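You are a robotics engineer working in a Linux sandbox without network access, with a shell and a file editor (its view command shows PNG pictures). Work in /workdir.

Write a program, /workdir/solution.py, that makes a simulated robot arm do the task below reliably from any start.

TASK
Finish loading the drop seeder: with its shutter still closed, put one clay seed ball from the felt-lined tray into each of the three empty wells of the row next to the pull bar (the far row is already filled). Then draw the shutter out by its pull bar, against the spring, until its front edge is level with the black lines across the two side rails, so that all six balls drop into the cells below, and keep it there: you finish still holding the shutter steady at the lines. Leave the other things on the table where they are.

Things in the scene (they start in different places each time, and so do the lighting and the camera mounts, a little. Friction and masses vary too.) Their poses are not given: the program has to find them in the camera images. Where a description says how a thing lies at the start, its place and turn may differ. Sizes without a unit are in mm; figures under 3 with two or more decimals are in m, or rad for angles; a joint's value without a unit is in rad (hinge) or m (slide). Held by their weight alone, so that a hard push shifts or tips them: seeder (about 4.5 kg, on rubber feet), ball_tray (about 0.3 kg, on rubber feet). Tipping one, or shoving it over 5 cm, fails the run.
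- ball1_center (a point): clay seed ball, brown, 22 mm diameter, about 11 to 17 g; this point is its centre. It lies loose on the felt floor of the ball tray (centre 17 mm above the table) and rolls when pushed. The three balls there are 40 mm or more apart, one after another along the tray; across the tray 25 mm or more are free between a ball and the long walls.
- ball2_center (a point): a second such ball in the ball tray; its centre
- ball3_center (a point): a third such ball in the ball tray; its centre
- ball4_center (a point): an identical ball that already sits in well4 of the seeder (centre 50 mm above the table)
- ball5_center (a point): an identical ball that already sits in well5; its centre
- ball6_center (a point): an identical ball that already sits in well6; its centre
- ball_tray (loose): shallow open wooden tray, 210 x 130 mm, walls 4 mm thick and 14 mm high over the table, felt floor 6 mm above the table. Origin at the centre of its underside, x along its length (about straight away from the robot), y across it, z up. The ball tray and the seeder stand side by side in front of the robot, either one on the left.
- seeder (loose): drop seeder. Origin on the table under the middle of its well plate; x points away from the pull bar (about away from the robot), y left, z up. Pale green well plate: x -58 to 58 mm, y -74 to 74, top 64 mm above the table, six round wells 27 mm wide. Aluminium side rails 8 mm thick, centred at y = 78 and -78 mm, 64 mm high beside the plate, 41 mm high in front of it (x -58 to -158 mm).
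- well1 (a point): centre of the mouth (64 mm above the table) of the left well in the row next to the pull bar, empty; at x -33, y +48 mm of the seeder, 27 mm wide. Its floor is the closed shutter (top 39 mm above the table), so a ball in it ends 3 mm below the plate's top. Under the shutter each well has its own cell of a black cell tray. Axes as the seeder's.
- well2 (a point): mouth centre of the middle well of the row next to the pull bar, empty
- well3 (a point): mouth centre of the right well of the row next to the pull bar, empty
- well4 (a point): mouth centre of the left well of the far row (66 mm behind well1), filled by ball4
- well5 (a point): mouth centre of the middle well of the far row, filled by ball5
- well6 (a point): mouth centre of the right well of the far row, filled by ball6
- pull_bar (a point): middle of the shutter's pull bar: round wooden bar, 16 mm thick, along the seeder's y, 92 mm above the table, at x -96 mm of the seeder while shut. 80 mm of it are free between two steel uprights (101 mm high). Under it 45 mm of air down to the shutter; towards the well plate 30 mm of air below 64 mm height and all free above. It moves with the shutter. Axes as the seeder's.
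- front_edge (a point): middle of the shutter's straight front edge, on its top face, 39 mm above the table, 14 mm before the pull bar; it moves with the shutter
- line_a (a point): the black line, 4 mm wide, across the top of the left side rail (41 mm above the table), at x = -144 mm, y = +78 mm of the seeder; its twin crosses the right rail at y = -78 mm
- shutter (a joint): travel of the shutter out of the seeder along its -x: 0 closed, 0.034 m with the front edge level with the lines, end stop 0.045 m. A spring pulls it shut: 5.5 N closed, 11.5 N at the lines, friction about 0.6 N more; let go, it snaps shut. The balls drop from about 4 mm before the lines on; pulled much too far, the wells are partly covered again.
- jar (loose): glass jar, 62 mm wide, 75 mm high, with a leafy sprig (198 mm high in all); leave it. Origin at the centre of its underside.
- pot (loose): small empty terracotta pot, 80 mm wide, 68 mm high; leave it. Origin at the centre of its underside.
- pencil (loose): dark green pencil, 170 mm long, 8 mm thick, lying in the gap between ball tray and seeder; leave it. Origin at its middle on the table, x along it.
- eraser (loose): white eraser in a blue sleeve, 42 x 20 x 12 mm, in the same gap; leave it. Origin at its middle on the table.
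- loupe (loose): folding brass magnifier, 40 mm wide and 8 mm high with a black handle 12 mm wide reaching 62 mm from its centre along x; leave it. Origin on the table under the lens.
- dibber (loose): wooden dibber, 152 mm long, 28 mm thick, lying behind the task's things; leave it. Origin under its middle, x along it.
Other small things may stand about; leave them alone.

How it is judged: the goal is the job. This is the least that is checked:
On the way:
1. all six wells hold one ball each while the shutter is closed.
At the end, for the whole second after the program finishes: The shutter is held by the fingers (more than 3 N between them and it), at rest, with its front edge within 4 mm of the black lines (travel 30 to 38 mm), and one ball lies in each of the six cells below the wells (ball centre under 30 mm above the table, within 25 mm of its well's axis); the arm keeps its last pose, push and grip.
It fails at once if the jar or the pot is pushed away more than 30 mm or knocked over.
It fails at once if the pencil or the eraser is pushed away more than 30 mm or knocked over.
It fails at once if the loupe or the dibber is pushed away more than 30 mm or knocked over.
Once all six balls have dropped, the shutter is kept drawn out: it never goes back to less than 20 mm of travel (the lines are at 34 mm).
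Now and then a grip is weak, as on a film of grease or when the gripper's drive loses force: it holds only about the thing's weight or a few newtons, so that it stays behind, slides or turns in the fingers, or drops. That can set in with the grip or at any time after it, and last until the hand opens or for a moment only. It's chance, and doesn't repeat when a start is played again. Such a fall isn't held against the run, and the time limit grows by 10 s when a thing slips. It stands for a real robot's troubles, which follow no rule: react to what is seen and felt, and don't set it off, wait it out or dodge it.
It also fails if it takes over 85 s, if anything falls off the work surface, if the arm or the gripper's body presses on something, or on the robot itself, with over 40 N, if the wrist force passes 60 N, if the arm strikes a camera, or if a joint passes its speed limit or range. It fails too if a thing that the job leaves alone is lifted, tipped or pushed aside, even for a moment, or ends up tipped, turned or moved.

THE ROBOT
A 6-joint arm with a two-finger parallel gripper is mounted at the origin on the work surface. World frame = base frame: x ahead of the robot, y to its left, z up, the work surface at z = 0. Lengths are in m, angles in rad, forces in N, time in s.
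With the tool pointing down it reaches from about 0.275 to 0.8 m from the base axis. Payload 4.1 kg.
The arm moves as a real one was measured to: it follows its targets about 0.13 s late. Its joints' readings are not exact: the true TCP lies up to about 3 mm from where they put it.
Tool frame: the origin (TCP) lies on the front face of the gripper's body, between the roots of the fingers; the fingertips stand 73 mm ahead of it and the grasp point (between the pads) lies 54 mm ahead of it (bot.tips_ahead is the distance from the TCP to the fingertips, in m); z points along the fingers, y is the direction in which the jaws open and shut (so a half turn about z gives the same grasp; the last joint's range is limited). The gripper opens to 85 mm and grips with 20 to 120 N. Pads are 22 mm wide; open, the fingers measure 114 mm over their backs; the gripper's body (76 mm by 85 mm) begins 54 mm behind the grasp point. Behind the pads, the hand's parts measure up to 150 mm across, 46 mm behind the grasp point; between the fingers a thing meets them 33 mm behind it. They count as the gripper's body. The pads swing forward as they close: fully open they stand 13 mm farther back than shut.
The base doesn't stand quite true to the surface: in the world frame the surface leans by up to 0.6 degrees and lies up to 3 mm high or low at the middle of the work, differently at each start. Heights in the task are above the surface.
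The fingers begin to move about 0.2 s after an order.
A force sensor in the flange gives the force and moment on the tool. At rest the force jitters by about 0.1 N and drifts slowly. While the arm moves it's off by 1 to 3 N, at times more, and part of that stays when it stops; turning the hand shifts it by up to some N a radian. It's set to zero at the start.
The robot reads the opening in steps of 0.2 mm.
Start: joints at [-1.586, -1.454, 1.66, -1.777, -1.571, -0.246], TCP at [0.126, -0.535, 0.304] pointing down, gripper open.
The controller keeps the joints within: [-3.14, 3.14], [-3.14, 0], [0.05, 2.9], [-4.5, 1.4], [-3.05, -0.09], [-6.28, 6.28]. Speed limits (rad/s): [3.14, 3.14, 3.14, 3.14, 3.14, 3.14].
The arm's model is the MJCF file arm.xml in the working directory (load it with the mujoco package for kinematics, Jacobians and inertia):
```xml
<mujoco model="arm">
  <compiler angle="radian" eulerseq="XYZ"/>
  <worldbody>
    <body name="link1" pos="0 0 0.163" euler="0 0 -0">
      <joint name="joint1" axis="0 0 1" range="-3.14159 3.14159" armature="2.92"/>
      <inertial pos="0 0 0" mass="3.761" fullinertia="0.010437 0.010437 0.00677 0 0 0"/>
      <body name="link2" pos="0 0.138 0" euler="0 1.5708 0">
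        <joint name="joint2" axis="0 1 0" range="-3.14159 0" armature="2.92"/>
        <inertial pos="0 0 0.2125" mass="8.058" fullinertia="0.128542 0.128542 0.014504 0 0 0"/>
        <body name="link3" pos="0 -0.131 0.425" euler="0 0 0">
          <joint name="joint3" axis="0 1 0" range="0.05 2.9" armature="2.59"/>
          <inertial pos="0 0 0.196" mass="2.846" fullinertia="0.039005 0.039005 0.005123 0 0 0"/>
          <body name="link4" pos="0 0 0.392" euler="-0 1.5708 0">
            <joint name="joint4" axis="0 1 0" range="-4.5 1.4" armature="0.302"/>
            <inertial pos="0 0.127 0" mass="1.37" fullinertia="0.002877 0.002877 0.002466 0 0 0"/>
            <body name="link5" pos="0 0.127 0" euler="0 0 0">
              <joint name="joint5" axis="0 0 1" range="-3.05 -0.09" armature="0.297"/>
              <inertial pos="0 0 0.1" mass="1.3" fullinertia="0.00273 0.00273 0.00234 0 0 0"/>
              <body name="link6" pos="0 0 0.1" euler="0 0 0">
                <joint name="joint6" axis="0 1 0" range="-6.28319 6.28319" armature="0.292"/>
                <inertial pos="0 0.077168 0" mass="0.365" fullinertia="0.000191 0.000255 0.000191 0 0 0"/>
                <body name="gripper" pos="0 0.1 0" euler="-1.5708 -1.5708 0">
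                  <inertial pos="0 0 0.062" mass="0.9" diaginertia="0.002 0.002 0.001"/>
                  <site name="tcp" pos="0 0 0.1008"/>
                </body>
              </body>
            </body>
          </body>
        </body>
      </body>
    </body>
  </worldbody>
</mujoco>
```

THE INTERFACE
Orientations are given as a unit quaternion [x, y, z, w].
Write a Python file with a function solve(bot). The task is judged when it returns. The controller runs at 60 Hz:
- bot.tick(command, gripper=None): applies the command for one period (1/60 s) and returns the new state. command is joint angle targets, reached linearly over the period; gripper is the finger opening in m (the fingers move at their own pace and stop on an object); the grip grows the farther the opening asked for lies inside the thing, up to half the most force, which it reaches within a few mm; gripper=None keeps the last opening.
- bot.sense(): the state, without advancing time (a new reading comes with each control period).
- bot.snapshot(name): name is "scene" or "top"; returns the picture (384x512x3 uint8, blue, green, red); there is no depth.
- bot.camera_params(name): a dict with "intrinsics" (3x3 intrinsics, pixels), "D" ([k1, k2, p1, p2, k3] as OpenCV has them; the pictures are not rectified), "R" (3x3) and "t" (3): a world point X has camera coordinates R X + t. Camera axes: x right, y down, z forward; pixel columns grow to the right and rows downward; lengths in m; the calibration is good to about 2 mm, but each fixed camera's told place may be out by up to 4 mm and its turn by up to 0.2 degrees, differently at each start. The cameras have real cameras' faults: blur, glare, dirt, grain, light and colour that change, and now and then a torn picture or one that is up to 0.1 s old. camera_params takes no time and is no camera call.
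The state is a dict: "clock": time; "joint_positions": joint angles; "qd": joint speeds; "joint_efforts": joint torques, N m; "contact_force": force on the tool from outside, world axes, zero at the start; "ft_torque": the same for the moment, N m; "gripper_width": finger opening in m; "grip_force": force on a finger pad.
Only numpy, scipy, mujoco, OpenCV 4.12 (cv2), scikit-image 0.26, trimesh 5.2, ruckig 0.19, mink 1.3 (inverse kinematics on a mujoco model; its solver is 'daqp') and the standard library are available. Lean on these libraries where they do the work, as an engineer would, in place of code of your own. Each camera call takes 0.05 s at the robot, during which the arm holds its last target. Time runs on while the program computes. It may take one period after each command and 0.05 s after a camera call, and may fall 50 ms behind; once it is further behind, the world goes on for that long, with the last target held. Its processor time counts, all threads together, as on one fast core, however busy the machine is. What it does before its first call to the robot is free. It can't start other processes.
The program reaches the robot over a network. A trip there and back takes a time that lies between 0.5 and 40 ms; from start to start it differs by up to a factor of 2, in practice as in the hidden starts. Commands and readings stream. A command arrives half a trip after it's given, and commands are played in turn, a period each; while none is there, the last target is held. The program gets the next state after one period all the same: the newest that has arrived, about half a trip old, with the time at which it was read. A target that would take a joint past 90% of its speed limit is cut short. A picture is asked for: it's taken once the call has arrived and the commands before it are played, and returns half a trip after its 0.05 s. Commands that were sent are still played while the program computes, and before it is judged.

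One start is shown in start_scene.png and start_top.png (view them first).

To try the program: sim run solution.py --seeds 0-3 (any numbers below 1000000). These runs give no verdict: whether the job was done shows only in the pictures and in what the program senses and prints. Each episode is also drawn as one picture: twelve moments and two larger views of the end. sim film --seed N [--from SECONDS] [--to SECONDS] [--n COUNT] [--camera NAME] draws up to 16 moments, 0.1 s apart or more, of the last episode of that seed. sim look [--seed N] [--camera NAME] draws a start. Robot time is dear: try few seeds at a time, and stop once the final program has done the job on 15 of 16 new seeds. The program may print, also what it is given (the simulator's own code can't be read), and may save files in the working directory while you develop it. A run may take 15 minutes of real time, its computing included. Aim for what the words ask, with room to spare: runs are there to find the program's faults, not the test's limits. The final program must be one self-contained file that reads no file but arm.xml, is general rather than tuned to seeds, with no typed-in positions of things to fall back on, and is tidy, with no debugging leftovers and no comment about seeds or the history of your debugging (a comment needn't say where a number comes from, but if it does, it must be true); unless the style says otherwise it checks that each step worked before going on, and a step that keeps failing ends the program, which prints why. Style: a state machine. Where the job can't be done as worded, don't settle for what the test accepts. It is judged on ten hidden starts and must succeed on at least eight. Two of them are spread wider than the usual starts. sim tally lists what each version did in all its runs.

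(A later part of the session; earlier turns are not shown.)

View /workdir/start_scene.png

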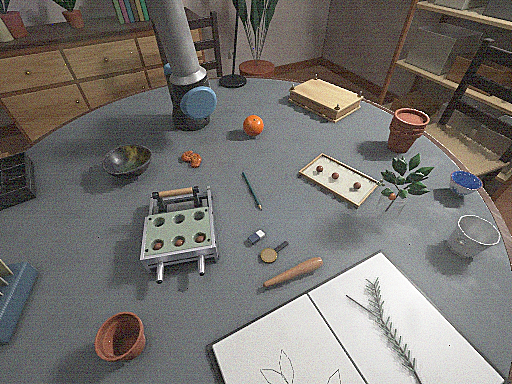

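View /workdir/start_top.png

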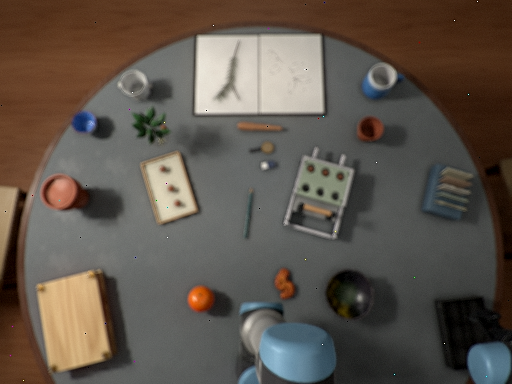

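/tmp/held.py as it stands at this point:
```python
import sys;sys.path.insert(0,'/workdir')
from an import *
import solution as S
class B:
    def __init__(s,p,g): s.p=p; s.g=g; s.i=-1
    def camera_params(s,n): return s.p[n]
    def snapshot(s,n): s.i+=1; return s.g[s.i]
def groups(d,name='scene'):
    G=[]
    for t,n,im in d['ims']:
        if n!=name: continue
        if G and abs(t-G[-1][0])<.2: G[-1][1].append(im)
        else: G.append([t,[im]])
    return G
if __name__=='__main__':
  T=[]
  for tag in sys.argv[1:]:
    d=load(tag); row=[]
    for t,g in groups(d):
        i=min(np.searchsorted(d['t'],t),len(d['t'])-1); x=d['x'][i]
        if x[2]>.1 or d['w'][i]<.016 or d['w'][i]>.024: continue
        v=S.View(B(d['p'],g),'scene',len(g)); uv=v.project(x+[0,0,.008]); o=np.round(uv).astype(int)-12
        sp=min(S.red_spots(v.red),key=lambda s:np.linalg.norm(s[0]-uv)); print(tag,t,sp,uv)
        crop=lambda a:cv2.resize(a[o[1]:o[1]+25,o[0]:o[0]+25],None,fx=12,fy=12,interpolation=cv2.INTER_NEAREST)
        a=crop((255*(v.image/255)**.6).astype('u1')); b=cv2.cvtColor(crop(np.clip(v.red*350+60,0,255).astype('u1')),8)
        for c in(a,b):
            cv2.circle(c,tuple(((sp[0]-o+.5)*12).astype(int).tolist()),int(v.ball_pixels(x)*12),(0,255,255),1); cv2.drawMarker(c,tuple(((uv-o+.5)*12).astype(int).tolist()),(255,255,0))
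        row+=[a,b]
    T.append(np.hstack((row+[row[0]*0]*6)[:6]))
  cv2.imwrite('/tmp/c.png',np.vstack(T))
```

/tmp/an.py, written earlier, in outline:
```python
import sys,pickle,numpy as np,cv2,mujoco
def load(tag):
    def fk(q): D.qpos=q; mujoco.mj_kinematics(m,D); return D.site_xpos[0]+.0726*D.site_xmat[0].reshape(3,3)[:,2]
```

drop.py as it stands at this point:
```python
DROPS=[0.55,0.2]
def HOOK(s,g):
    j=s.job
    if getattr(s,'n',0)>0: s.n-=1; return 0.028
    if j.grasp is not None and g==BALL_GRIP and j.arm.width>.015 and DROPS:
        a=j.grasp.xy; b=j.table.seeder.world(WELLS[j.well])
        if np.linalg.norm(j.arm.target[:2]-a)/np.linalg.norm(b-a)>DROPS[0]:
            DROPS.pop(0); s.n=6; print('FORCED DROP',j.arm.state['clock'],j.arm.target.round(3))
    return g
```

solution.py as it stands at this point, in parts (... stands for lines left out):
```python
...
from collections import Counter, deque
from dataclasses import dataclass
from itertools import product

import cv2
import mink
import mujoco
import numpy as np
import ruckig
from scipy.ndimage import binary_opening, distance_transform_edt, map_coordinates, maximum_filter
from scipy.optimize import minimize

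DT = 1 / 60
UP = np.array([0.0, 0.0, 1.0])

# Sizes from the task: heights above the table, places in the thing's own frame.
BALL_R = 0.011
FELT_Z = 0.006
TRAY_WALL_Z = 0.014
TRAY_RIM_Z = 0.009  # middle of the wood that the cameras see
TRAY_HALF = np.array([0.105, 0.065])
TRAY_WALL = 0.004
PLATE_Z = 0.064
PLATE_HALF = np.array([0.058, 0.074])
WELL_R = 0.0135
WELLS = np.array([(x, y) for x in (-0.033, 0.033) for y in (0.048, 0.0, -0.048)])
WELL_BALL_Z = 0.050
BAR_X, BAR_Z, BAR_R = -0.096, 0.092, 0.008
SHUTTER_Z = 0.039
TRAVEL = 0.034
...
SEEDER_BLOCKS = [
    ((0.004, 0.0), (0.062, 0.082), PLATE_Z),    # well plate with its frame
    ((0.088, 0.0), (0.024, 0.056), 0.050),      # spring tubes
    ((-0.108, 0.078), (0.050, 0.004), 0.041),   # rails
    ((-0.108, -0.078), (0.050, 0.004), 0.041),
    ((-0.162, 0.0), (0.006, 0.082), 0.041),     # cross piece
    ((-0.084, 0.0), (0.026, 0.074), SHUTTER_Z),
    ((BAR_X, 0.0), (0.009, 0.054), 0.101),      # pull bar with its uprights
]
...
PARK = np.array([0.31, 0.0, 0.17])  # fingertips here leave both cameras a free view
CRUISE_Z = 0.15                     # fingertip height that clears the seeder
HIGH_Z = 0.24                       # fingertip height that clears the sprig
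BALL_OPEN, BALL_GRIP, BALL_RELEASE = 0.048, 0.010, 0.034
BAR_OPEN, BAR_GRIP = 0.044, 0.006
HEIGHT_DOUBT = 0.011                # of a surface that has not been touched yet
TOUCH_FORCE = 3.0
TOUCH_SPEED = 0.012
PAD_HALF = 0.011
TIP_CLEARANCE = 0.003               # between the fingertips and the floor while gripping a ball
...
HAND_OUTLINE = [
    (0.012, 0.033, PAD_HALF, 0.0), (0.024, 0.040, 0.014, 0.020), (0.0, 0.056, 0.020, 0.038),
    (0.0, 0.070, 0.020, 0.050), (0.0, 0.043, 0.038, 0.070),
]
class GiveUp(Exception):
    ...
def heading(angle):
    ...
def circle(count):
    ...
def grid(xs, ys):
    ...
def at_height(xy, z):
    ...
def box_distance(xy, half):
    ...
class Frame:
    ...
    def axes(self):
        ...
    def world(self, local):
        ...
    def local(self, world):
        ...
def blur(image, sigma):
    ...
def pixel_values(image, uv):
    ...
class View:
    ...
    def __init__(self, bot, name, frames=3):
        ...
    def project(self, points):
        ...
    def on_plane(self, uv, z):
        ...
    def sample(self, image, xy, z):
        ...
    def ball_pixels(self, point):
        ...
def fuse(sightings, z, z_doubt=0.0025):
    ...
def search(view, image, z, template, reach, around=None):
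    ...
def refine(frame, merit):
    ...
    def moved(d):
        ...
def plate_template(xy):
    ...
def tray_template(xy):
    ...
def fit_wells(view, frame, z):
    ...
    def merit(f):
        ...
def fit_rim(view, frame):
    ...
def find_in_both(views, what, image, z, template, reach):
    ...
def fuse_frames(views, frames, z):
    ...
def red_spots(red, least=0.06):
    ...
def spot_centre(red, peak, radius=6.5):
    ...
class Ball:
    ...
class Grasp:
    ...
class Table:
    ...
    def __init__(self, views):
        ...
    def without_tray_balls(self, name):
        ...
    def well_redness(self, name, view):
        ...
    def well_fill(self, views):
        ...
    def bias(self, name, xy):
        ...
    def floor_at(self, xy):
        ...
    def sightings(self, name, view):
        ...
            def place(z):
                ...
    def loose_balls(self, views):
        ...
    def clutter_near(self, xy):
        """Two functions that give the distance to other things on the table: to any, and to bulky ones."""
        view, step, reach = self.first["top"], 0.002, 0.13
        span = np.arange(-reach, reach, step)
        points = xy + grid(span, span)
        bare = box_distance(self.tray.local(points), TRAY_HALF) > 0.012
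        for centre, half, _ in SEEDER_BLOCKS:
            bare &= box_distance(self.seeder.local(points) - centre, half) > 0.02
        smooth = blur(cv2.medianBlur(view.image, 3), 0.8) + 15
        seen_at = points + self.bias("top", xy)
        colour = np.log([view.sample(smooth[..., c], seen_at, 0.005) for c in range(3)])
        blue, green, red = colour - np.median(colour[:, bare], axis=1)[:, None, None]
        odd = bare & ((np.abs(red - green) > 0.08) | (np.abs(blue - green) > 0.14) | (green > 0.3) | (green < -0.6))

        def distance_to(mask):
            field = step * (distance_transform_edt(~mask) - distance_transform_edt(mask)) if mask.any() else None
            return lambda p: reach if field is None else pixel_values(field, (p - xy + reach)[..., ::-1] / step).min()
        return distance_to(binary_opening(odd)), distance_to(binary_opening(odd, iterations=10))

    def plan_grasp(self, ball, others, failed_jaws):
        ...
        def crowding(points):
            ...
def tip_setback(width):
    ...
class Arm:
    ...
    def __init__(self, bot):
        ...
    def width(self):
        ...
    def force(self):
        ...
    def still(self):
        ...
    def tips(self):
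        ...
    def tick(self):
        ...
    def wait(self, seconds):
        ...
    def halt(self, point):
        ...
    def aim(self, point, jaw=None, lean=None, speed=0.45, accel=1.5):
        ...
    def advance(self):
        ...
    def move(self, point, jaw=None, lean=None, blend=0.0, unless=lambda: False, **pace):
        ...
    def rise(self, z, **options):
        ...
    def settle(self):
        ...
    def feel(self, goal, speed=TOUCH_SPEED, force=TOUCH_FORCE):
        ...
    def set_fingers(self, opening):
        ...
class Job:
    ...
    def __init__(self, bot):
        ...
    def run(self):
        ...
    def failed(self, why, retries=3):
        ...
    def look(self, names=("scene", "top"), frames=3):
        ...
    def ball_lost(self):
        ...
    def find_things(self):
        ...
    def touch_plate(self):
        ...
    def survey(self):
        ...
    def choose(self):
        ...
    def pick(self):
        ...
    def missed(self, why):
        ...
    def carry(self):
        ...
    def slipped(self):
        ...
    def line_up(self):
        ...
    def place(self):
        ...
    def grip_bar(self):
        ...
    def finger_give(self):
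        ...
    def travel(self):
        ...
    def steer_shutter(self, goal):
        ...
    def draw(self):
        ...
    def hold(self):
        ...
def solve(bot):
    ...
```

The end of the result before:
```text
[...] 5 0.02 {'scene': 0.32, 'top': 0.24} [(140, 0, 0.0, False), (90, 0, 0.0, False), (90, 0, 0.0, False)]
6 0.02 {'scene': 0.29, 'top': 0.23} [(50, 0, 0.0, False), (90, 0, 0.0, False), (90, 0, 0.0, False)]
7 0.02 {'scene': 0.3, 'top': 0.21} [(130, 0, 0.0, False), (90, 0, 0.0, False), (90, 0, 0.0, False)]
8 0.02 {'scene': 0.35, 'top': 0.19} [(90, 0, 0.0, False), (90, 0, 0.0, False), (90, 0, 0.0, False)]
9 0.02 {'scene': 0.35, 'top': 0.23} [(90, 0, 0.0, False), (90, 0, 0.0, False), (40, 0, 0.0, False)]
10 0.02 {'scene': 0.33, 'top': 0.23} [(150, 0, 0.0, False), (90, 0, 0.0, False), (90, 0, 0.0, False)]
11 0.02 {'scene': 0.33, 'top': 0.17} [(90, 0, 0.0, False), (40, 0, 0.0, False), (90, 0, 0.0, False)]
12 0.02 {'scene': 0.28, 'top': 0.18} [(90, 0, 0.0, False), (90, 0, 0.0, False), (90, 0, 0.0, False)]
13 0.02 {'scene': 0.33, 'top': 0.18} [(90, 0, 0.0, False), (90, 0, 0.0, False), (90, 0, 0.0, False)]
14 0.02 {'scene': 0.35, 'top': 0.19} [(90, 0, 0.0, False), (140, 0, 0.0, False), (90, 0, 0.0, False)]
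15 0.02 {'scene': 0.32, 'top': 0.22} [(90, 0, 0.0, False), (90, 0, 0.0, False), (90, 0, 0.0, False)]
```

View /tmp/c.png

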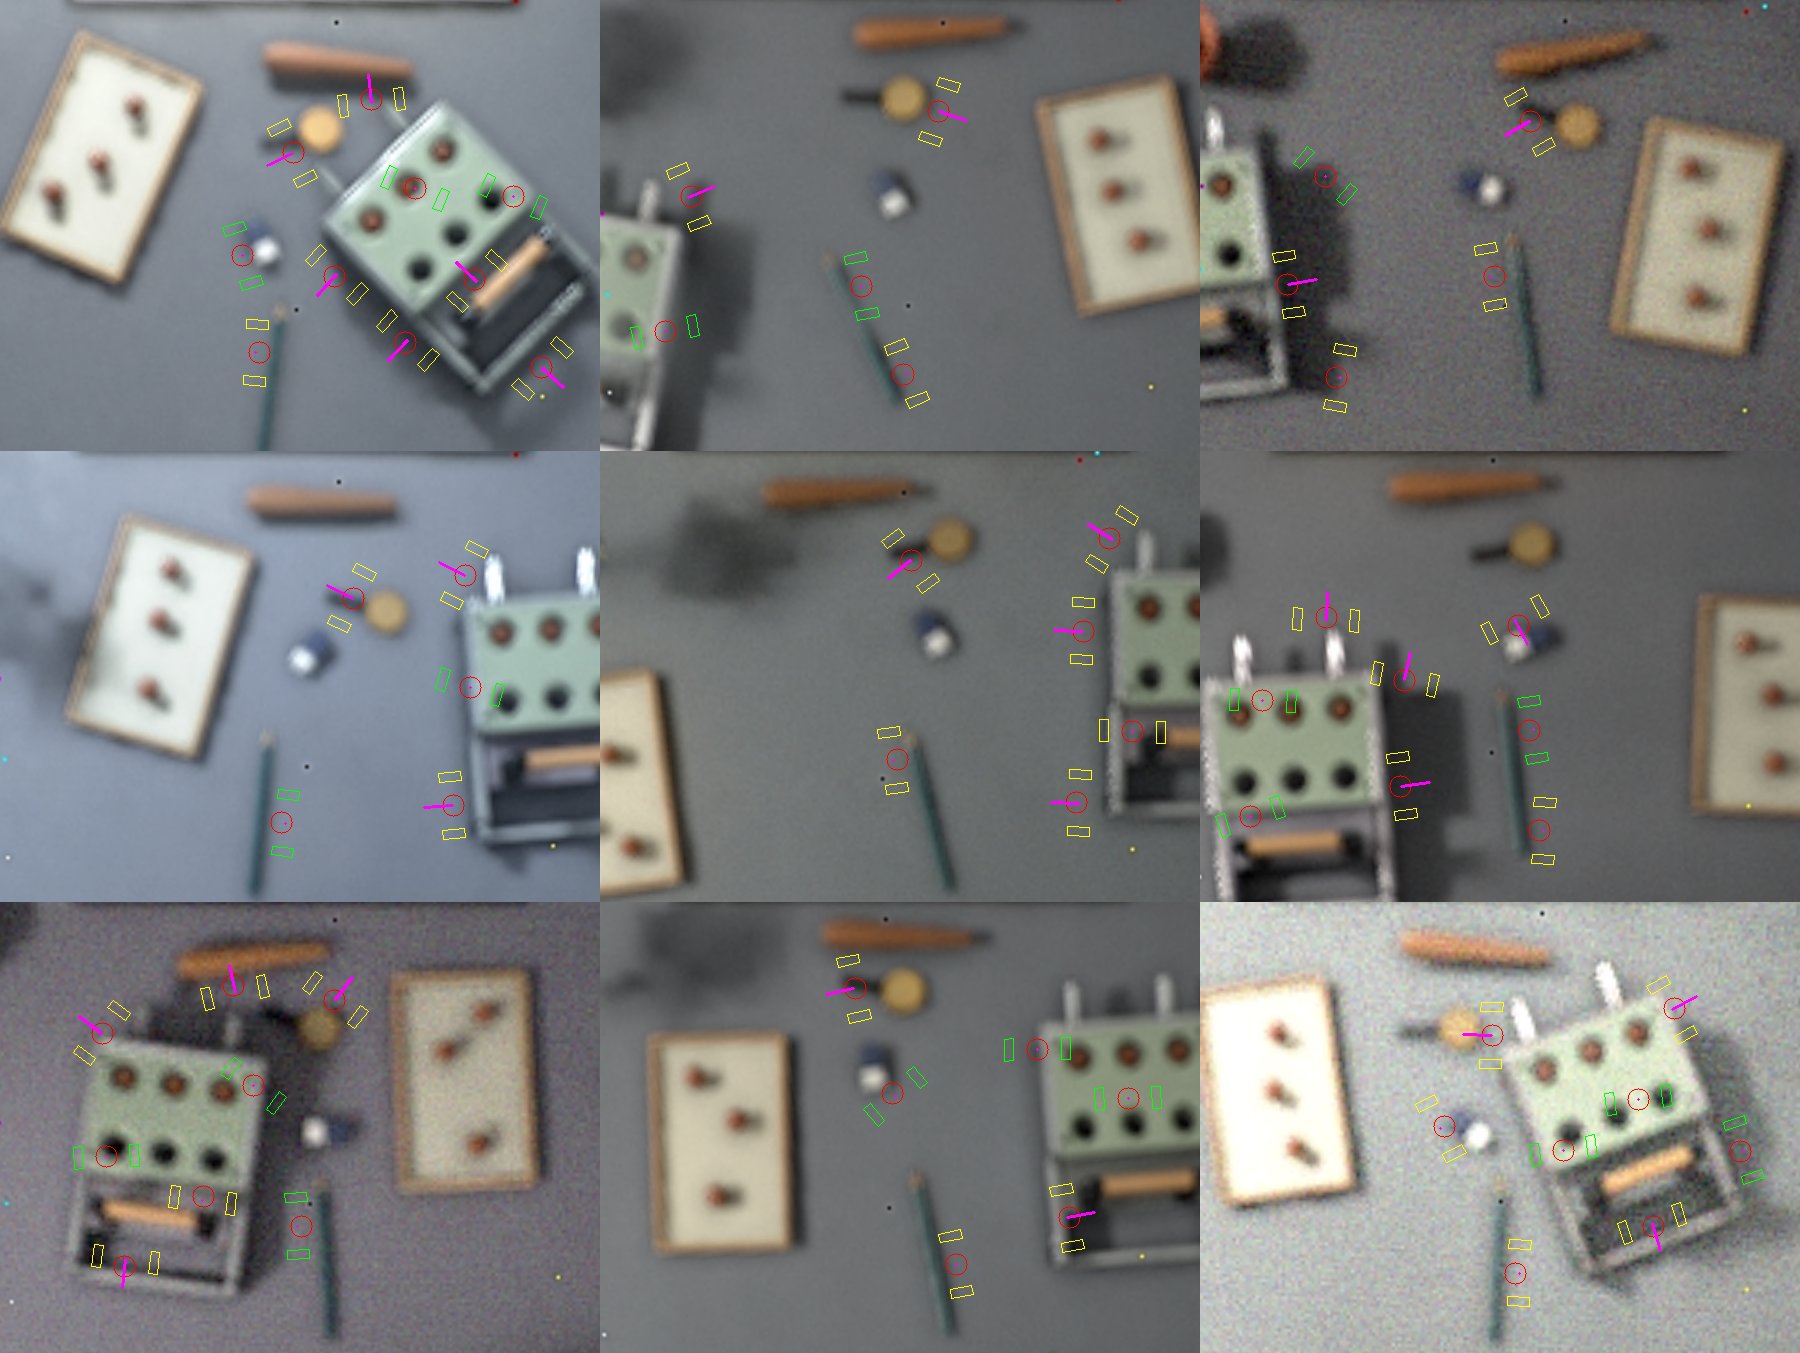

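```bash
cd /workdir; cat > /tmp/ed3.py <<'E'
s=open('/workdir/solution.py').read()
def rep(a,b):
    global s
    assert s.count(a)==1,(s.count(a),a); s=s.replace(a,b)
rep('''        odd = bare & ((np.abs(red - green) > 0.08) | (np.abs(blue - green) > 0.14) | (green > 0.3) | (green < -0.6))
''','''        tinted = (np.abs(red - green) > 0.07) | (np.abs(blue - green) > 0.13) | (green > 0.3)
        thin_and_dark = black_tophat(np.where(bare, green, green.min()), 15) > 0.22  # unlike a shadow
        odd = bare & (tinted | thin_and_dark)
''')
rep("binary_opening, distance","binary_opening, black_tophat, distance")
rep("np.where(bare, green, green.min())","green")
open('/workdir/solution.py','w').write(s)
E
python /tmp/ed3.py; python /tmp/off2.py | head -3
cat > drop.py <<'E'
def HOOK(s,g):
    j=s.job
    if not hasattr(s,'drops'):
        s.drops=list(PLANS[int(abs(s.camera_params('top')['t'][0])*1e7)%len(PLANS)]); s.n=0; s.armed=True
    if s.n>0: s.n-=1; return 0.028
    if g==BALL_OPEN: s.armed=True
    if s.armed and j.grasp is not None and g==BALL_GRIP and .015<j.arm.width<.02 and s.drops and j.ball.floor==FELT_Z:
        xy=j.arm.target[:2]; d=s.drops[0]
        if (np.linalg.norm(xy-j.grasp.xy)>-d) if d<0 else (box_distance(j.table.seeder.local(xy),(.058,.082))+.1<d):
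            s.drops.pop(0); s.n=8; s.armed=False; print('FORCED DROP',d,j.arm.state['clock'],j.arm.target.round(3))
    return g
PLANS=[[.165,-.008],[.135,.18],[.15,-.02]]
E
cat solution.py devtail.py drop.py > dev.py; time sim run dev.py --seeds 5-7 | grep -v "^ *[0-9.]* s  \(choose\|survey\|place\|line_up\)"
```

View /tmp/c.png

```text
0 0.02 {'scene': 0.32, 'top': 0.15} [(90, 0, 0.0, False), (90, 0, 0.0, False), (20, 0, 0.0, False)]
1 0.02 {'scene': 0.3, 'top': 0.22} [(90, 0, 0.0, False), (90, 0, 0.0, False), (90, 0, 0.0, False)]
2 0.02 {'scene': 0.34, 'top': 0.21} [(90, 0, 0.0, False), (90, 0, 0.0, False), (90, 0, 0.0, False)]
seed 5: ran (67.18 s, 1.54 s of it while the program computed)
  peaks (forces smoothed over 0.04 s; joint_speed as a share of its limit): {'wrist_N': 14.57, 'joint_speed': 0.49}
  printed:
    log 070659
      0.0 s  find_things
      0.0 s  touch_plate
             fill [0.16 0.1  0.18 1.02 0.93 1.  ] [(array([0.6779, 0.1284]), 0.006, 0.46), (array([0.6276, 0.1399]), 0.006, 0.45), (array([0.5587, 0.1503]), 0.006, 0.49)]
             grasp Grasp(xy=array([0.67791813, 0.1284396 ]), jaw=np.float64(1.2894239123024378), lean=array([-0.,  0.]), tight=False) 90
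      5.6 s  pick
             met 0.0038
             width 0.018228 58.54035437107086
      9.9 s  carry
    FORCED DROP 0.165 11.2583 [ 0.6   -0.097  0.09  -1.639  0.     0.   ]
             the ball slipped out of the fingers
             fill [0.06 0.14 0.13 0.99 0.98 0.96] [(array([0.6276, 0.1393]), 0.006, 0.45), (array([0.5584, 0.1507]), 0.006, 0.48), (array([ 0.5675, -0.1041]), 0.0, 0.61)]
             grasp Grasp(xy=array([0.62763828, 0.13934467]), jaw=np.float64(1.2894239123024378), lean=array([-0.,  0.]), tight=False) 90
     13.2 s  pick
             met -0.0
             width 0.018228 58.534830808639526
     18.0 s  carry
    FORCED DROP -0.008 18.55 [ 0.623  0.132  0.092 -1.829  0.     0.   ]
             the ball slipped out of the fingers
             fill [0.11 0.23 0.22 0.99 1.   1.01] [(array([0.6398, 0.185 ]), 0.006, 0.45), (array([0.5583, 0.1509]), 0.006, 0.5), (array([ 0.5671, -0.104 ]), 0.0, 0.61), (array([ 0.4271, -0.3093]), 0.0, 0.23)]
             the ball has moved since the last look
             fill [-0.03 -0.05  0.35  0.99  1.01  0.98] [(array([0.6398, 0.1853]), 0.006, 0.46), (array([0.5582, 0.1512]), 0.006, 0.5), (array([ 0.5674, -0.1037]), 0.0, 0.61)]
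             grasp Grasp(xy=array([0.63872934, 0.18150502]), jaw=np.float64(-0.28137241449245876), lean=array([0., 0.]), tight=np.True_) 0
     21.5 s  pick
             met 0.0003
             width 0.018228 58.538382053375244
     27.4 s  carry
             error [-4.6 -0.9] along pad -4.7
             met None
             fill [0.12 1.04 0.   1.   0.95 1.02] [(array([0.5585, 0.1507]), 0.006, 0.51), (array([ 0.5675, -0.1038]), 0.0, 0.57)]
             grasp Grasp(xy=array([0.5585495 , 0.15065125]), jaw=np.float64(1.2894239123024378), lean=array([-0.,  0.]), tight=False) 90
     33.6 s  pick
             met 0.0002
             width 0.018228 58.53360593318939
     38.3 s  carry
             error [-3.  -1.4] along pad -3.0
             met None
             fill [1.08 1.03 0.04 1.01 0.95 1.01] [(array([ 0.5672, -0.1039]), 0.0, 0.59)]
             grasp Grasp(xy=array([ 0.56635604, -0.10324445]), jaw=np.float64(0.9403580619035719), lean=array([-0.28271923,  0.20632459]), tight=np.True_) 70
     44.1 s  pick
             met 0.0001
             width 0.018228 58.56041258677578
     51.6 s  carry
             error [-7.9 -2.7] along pad -8.2
             met None
             fill [1.07 0.97 1.   1.02 0.99 0.98] []
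     57.1 s  grip_bar
             bar offset -0.0029895861642514235 0.044081999999999996
             width 0.014136 58.36325168609619 [-0.83097028 -6.23614744  3.7172221 ]
     63.3 s  draw
     65.3 s  hold
             fill [ 0.05  0.11  0.14  0.    0.36 -0.36]
    Done: shutter held at 34.0 mm against 11.8 N.
    end 65.775
seed 6: ran (64.58 s, 1.4 s of it while the program computed)
  peaks (forces smoothed over 0.04 s; joint_speed as a share of its limit): {'wrist_N': 16.38, 'joint_speed': 0.51}
  printed:
    log 078048
      0.0 s  find_things
      0.0 s  touch_plate
             fill [ 0.09 -0.08  0.04  0.94  0.97  1.01] [(array([ 0.6853, -0.1821]), 0.006, 0.52), (array([ 0.6478, -0.143 ]), 0.006, 0.5), (array([ 0.5555, -0.1752]), 0.006, 0.53)]
             grasp Grasp(xy=array([ 0.68530233, -0.18205059]), jaw=np.float64(0.9250877898127651), lean=array([-0.,  0.]), tight=False) 50
      5.3 s  pick
             met -0.0006
             width 0.018228 58.54270935058594
      9.8 s  carry
    FORCED DROP 0.165 10.9167 [ 0.596 -0.022  0.095 -2.172  0.     0.   ]
             the ball slipped out of the fingers
             fill [-0.07 -0.03  0.1   0.93  0.99  1.  ] [(array([ 0.6478, -0.143 ]), 0.006, 0.51), (array([ 0.5553, -0.1756]), 0.006, 0.52), (array([ 0.5178, -0.0497]), 0.0, 0.49)]
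             grasp Grasp(xy=array([ 0.64784572, -0.14296812]), jaw=np.float64(1.6232194906104969), lean=array([-0., -0.]), tight=False) 90
     13.0 s  pick
             met 0.0001
             width 0.018228 58.530274629592896
     17.9 s  carry
    FORCED DROP -0.008 18.45 [ 0.641 -0.136  0.097 -1.554  0.     0.   ]
             the ball slipped out of the fingers
             fill [ 0.03 -0.11  0.01  1.08  0.96  0.97] [(array([ 0.5549, -0.1751]), 0.006, 0.55), (array([ 0.6062, -0.0754]), 0.0, 0.52), (array([ 0.518 , -0.0495]), 0.0, 0.53)]
             grasp Grasp(xy=array([ 0.5548717 , -0.17511877]), jaw=np.float64(1.6232194906104969), lean=array([-0., -0.]), tight=False) 90
     20.6 s  pick
             met 0.0006
             width 0.018228 58.53105962276459
     25.3 s  carry
             error [ 2.2 -5. ] along pad 4.6
             met None
             fill [-0.07  0.09  0.94  0.99  0.97  0.98] [(array([ 0.6062, -0.0757]), 0.0, 0.52), (array([ 0.5181, -0.0496]), 0.0, 0.51), (array([ 0.2689, -0.2463]), 0.0, 0.2)]
             grasp Grasp(xy=array([ 0.60601443, -0.07278738]), jaw=np.float64(0.052423163815600304), lean=array([ 0.0183397 , -0.34951918]), tight=np.True_) 0
     30.8 s  pick
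             met -0.0015
             width 0.018414 58.54512678008177
     38.7 s  carry
             error [ 4.7 -7.5] along pad 8.3
             met None
             fill [0.04 0.9  0.98 0.91 0.95 0.98] [(array([ 0.5181, -0.0499]), 0.0, 0.5)]
             grasp Grasp(xy=array([ 0.51814595, -0.0499412 ]), jaw=np.float64(0.22695608901503328), lean=array([-0.,  0.]), tight=False) 10
     44.1 s  pick
             met 0.0023
             width 0.018228 58.547839522361755
     48.9 s  carry
             error [-1.  -3.1] along pad 1.2
             met None
             fill [0.77 0.9  1.02 1.02 0.96 0.96] [(array([ 0.5033, -0.0229]), 0.0, 0.22)]
     54.4 s  grip_bar
             bar offset 0.001636799414995573 0.044081999999999996
             width 0.014136 58.345447182655334 [-1.17019119 -0.77828414  4.8626316 ]
     60.6 s  draw
     62.7 s  hold
             fill [-0.03 -0.05  0.21  0.07  0.06 -0.27]
    Done: shutter held at 34.1 mm against 11.2 N.
    end 63.1833
seed 7: ran (61.89 s, 0.98 s of it while the program computed)
  peaks (forces smoothed over 0.04 s; joint_speed as a share of its limit): {'wrist_N': 15.9, 'joint_speed': 0.49}
  printed:
    log 362738
      0.0 s  find_things
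      0.0 s  touch_plate
             fill [-0.01 -0.    0.03  0.97  1.01  1.  ] [(array([0.6193, 0.2041]), 0.006, 0.51), (array([0.5765, 0.1627]), 0.006, 0.51), (array([0.5008, 0.1827]), 0.006, 0.51)]
             grasp Grasp(xy=array([0.6192673 , 0.20414489]), jaw=np.float64(0.8994028745471124), lean=array([-0.,  0.]), tight=False) 50
      5.3 s  pick
             met 0.0041
             width 0.018228 58.54087829589844
      9.7 s  carry
    FORCED DROP 0.15 11.2583 [ 0.584 -0.091  0.093 -1.778  0.     0.   ]
             the ball slipped out of the fingers
             fill [0.12 0.02 0.05 0.96 1.02 1.  ] [(array([ 0.576 , -0.1631]), 0.064, 0.73), (array([0.5768, 0.1625]), 0.006, 0.53), (array([0.5009, 0.1825]), 0.006, 0.51)]
             the ball has moved since the last look
             fill [0.13 0.01 0.03 0.96 1.01 0.99] [(array([ 0.576 , -0.1632]), 0.064, 0.73), (array([0.5768, 0.1626]), 0.006, 0.53), (array([0.501 , 0.1824]), 0.006, 0.51)]
             grasp Grasp(xy=array([ 0.57599078, -0.16317735]), jaw=np.float64(1.5975345753448442), lean=array([-0., -0.]), tight=False) 90
     13.9 s  pick
             met 0.0001
             width 0.018228 58.535274267196655
     18.6 s  carry
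             error [-2.  -3.8] along pad -2.1
             met None
             fill [-0.02  1.06  0.04  0.94  1.01  0.99] [(array([0.5767, 0.1625]), 0.006, 0.53), (array([0.501 , 0.1824]), 0.006, 0.51)]
             grasp Grasp(xy=array([0.57668597, 0.16254149]), jaw=np.float64(1.5975345753448442), lean=array([-0., -0.]), tight=False) 90
     23.2 s  pick
             met -0.0005
             width 0.018228 58.5306715965271
     27.9 s  carry
    FORCED DROP -0.02 28.4917 [ 0.576  0.142  0.095 -1.53   0.     0.   ]
             the ball slipped out of the fingers
             fill [-0.02  1.08  0.05  0.96  1.03  0.99] [(array([0.5011, 0.1824]), 0.006, 0.51), (array([0.575 , 0.0691]), 0.0, 0.58)]
             grasp Grasp(xy=array([0.50112828, 0.1824436 ]), jaw=np.float64(1.5975345753448442), lean=array([-0., -0.]), tight=False) 90
     30.6 s  pick
             met -0.0003
             width 0.018228 58.52854907512665
     35.1 s  carry
             error [-2.1 -3.9] along pad -2.6
             met None
             fill [0.01 1.06 1.07 0.97 1.02 0.98] [(array([0.575, 0.069]), 0.0, 0.58)]
             grasp Grasp(xy=array([0.57499742, 0.06901286]), jaw=np.float64(0.5503370241482466), lean=array([-0.,  0.]), tight=False) 30
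     41.3 s  pick
             met -0.0012
             width 0.018228 58.54873538017273
     46.4 s  carry
             error [-3.5 -3.5] along pad -3.2
             met None
             fill [1.07 1.07 1.06 0.96 1.01 0.97] []
     52.0 s  grip_bar
             bar offset -0.002422275101357131 0.044081999999999996
             width 0.014136 58.36761116981506 [-2.71441424  0.3659304   3.54352428]
     58.0 s  draw
     60.0 s  hold
             fill [ 0.09  0.08  0.03 -0.01 -0.   -0.03]
    Done: shutter held at 34.0 mm against 11.4 N.
    end 60.5083
seed 5 drawn, picture: /workdir/pics/film_23_5.png
seed 6 drawn, picture: /workdir/pics/film_23_6.png
seed 7 drawn, picture: /workdir/pics/film_23_7.png
3 run

real	2m2.387s
user	0m0.032s
sys	0m0.013s
```

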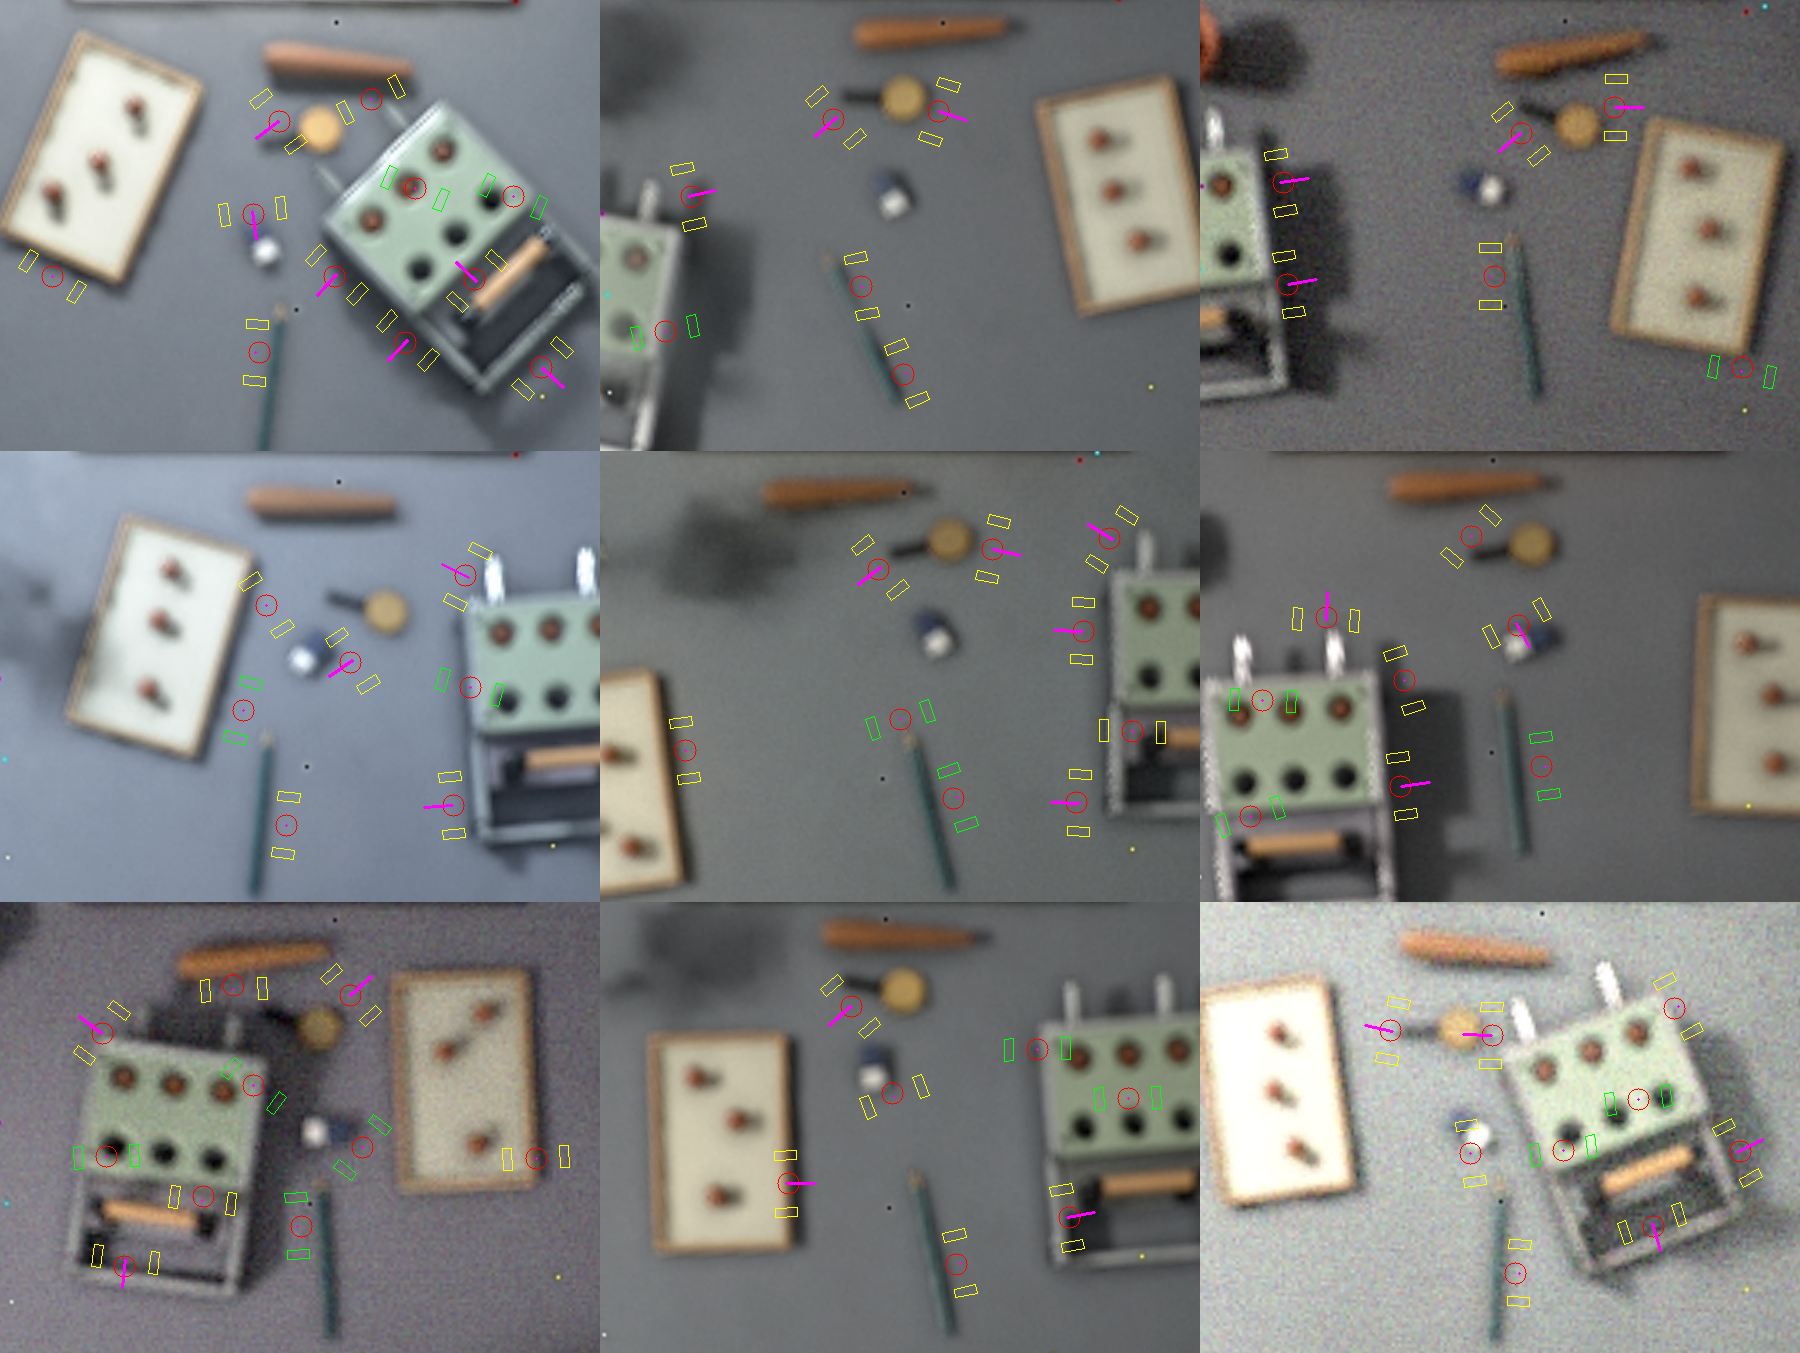

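```bash
cd /workdir; cat > /tmp/chk.py <<'E'
from held import *
def views(d,n): return [(t,S.View(B(d['p'],g),n,len(g))) for t,g in groups(d,n)]
if __name__=='__main__':
  d=load(sys.argv[1]); T=[]
  P=S.grid(np.arange(.75,.33,-.001),np.arange(.2,-.25,-.001))
  tops=[t for t,_ in groups(d,'top')]
  for t,v in views(d,'scene'):
    if min(abs(t-np.array(tops)))>.6: continue
    im=np.stack([v.sample(v.image[...,c],P,.005) for c in range(3)],-1).astype('u1').copy(); cv2.putText(im,'%.1f'%t,(5,20),0,.7,(0,255,255),2); T.append(im)
  T=(T+[T[0]*0]*8)[:8]
  cv2.imwrite('/tmp/c.png',np.vstack([np.hstack(T[:4]),np.hstack(T[4:])]))
E
python /tmp/chk.py 078048
cat > /tmp/trav.py <<'E'
from chk import *
for tag in sys.argv[1:]:
    d=load(tag); sc=views(d,'scene'); tp=views(d,'top')
    T=S.Table({'scene':sc[0][1],'top':tp[0][1]}); f=T.seeder_in['scene']
    def bar(v,f):
        xs=np.arange(-.16,-.07,.0005); out=[]
        for ys in(np.arange(.024,.036,.001),np.arange(-.036,-.024,.001)):
            P=f.world(S.grid(xs,ys)); r=v.sample(v.image[...,2]-v.image[...,0],P,.092).mean(1); r-=np.median(r)
            i=r.argmax(); w=np.clip(r-.4*r[i],0,None)*(abs(xs-xs[i])<.02); out.append((w@xs/w.sum(),r[i]))
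        return np.array(out)
    f2=S.fit_wells(sc[-1][1],f,.064)
    a,b=bar(sc[0][1],f),bar(sc[-1][1],f)
    print(tag,'travel seen',((a-b)[:,0]*1e3).round(1),'contrast',(b[:,1]/a[:,1]).round(2),'seeder moved',((f2.xy-f.xy)*1e3).round(1))
E
python /tmp/trav.py 108469 307374 134813 306324 070659 078048 362738
```

View /tmp/c.png

```text
108469 travel seen [28.4 36.5] contrast [0.38 0.74] seeder moved [-0.5  0.3]
307374 travel seen [40.9 32. ] contrast [0.03 0.98] seeder moved [-0.2 -0. ]
134813 travel seen [33.2 34.8] contrast [0.82 0.93] seeder moved [-0.4  0.3]
306324 travel seen [25.8 36.9] contrast [0.64 0.72] seeder moved [-0.3  0.2]
070659 travel seen [33.2 32.9] contrast [0.91 0.56] seeder moved [-0.1  0. ]
078048 travel seen [25.7 33.4] contrast [0.44 0.83] seeder moved [-0.1  0. ]
362738 travel seen [34.  34.5] contrast [0.89 0.89] seeder moved [-0.3  0.2]
```

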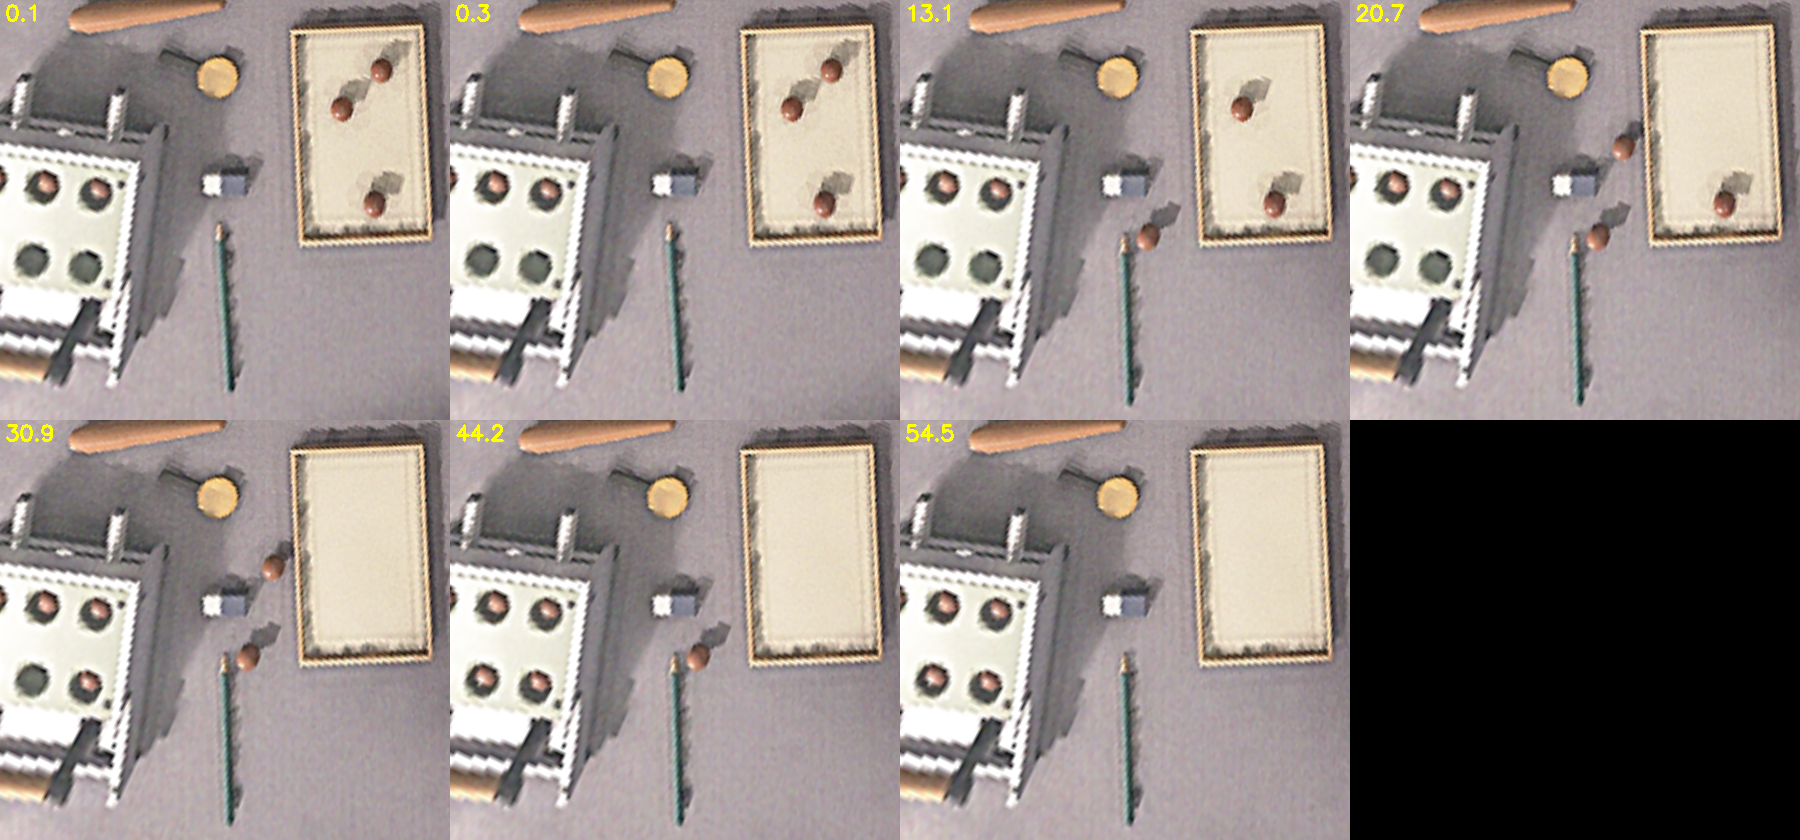

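```bash
cd /workdir; cat > /tmp/weak.py <<'E'
from an import *
import glob,os
for f in sorted(glob.glob('/workdir/data/run*'),key=os.path.getmtime)[-int(sys.argv[1]):]:
    d=load(f[-10:-4]); g=d['g']<.015; e=np.flatnonzero(np.diff(g.astype(int))); out=[]
    e=list(e)+[len(g)-1]
    for a,b in list(zip(e[::2],e[1::2]))[1:]:
        s=slice(a+36,b)
        if b-a>40: out.append('%.0fs gf %.0f-%.0f w %.1f-%.1f'%(d['t'][a],d['gf'][s].min(),d['gf'][s].max(),d['w'][s].min()*1e3,d['w'][s].max()*1e3))
    print(f[-10:-4],' | '.join(out))
E
python /tmp/weak.py 7
sed -i 's/(green > 0.3)$/(green > 0.2)/' solution.py
sed 's/w.job.run()/w.job.run(); j=w.job; m=j.arm.feel(j.bar_shut-.050*j.inward,speed=.004,force=2.5); print("END STOP at",None if m is None else (j.bar_shut-m)@j.inward)/' devtail.py > t2.py
cat solution.py t2.py > dev.py;  sim run dev.py --seeds 8-11 | grep  "seed\|peak\|log\|error\|END\|Done\|Stop\|  the \|  a \|offset"; python /tmp/weak.py 4
```

```text
307374 13s gf 0-6 w 34.0-45.9 | 24s gf 0-5 w 34.0-45.9 | 34s gf 0-5 w 34.0-45.9
108469 15s gf 0-9 w 34.0-45.9 | 25s gf 0-7 w 34.0-45.9 | 37s gf 0-6 w 34.0-45.9
306324 12s gf 0-12 w 48.0-48.0 | 21s gf 0-8 w 34.0-48.0 | 31s gf 0-7 w 34.0-48.0 | 42s gf 0-7 w 34.0-48.0
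134813 13s gf 0-12 w 48.0-48.0 | 23s gf 0-9 w 34.0-48.0 | 34s gf 0-10 w 34.0-48.0 | 45s gf 0-6 w 34.0-48.0
362738 12s gf 0-8 w 48.0-48.0 | 21s gf 0-8 w 34.0-48.0 | 29s gf 0-9 w 48.0-48.0 | 39s gf 0-6 w 34.0-48.0 | 50s gf 0-5 w 34.0-48.0
070659 12s gf 0-8 w 48.0-48.0 | 19s gf 0-7 w 48.0-48.0 | 32s gf 0-8 w 34.0-48.0 | 42s gf 0-5 w 34.0-48.0 | 55s gf 0-5 w 34.0-48.0
078048 12s gf 0-8 w 48.0-48.0 | 19s gf 0-9 w 48.0-48.0 | 29s gf 0-6 w 34.0-48.0 | 42s gf 0-9 w 34.0-48.0 | 52s gf 0-6 w 34.0-48.0
seed 8: ran (53.53 s, 0.97 s of it while the program computed)
  peaks (forces smoothed over 0.04 s; joint_speed as a share of its limit): {'wrist_N': 20.27, 'joint_speed': 0.6}
    log 251392
             error [-0.3 -2.3] along pad 1.4
             error [ 0.6 -3.3] along pad 2.8
             error [ 0.7 -3.1] along pad 2.8
             bar offset -0.0012321439091464903 0.044081999999999996
    Done: shutter held at 34.0 mm against 12.0 N.
    END STOP at 0.04571853421470152
seed 9: ran (48.45 s, 1.05 s of it while the program computed)
  peaks (forces smoothed over 0.04 s; joint_speed as a share of its limit): {'wrist_N': 18.23, 'joint_speed': 0.44}
    log 291354
             error [-4.3 -3.9] along pad -4.0
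             error [-3.  -4.3] along pad -2.2
             error [-3.9 -4.1] along pad -2.7
             bar offset -0.006404827967859081 0.044081999999999996
    Done: shutter held at 34.0 mm against 12.0 N.
    END STOP at 0.045944609878140766
seed 10: ran (52.92 s, 0.92 s of it while the program computed)
  peaks (forces smoothed over 0.04 s; joint_speed as a share of its limit): {'wrist_N': 22.17, 'joint_speed': 0.61}
    log 182106
             error [-5.4 -3.4] along pad 1.7
             error [ 1.6 -9.8] along pad 8.2
             error [  1.3 -10.6] along pad 9.0
             bar offset 0.0002311465246700035 0.044081999999999996
    Done: shutter held at 34.0 mm against 11.7 N.
    END STOP at 0.04577369198212465
seed 11: ran (52.65 s, 0.81 s of it while the program computed)
  peaks (forces smoothed over 0.04 s; joint_speed as a share of its limit): {'wrist_N': 20.52, 'joint_speed': 0.64}
    log 138573
             error [ 1.2 -1.3] along pad 1.7
             error [ 4.  -3.2] along pad 5.1
             error [ 1.4 -0.6] along pad 1.4
             bar offset 0.0023409958590622556 0.044081999999999996
    Done: shutter held at 34.0 mm against 11.4 N.
    END STOP at 0.04569654295793719
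seed 8 drawn, picture: /workdir/pics/film_27_8.png
seed 9 drawn, picture: /workdir/pics/film_27_9.png
seed 10 drawn, picture: /workdir/pics/film_27_10.png
seed 11 drawn, picture: /workdir/pics/film_27_11.png
291354 14s gf 0-7 w 34.0-48.0 | 24s gf 0-7 w 34.0-48.0 | 34s gf 0-5 w 34.0-48.0
138573 15s gf 0-10 w 34.0-48.0 | 26s gf 0-11 w 34.0-48.0 | 38s gf 0-6 w 34.0-48.0
251392 15s gf 0-10 w 34.0-48.0 | 27s gf 0-9 w 34.0-48.0 | 39s gf 0-7 w 34.0-48.0
182106 14s gf 0-9 w 34.0-48.0 | 26s gf 0-11 w 34.0-48.0 | 38s gf 0-5 w 34.0-48.0
```

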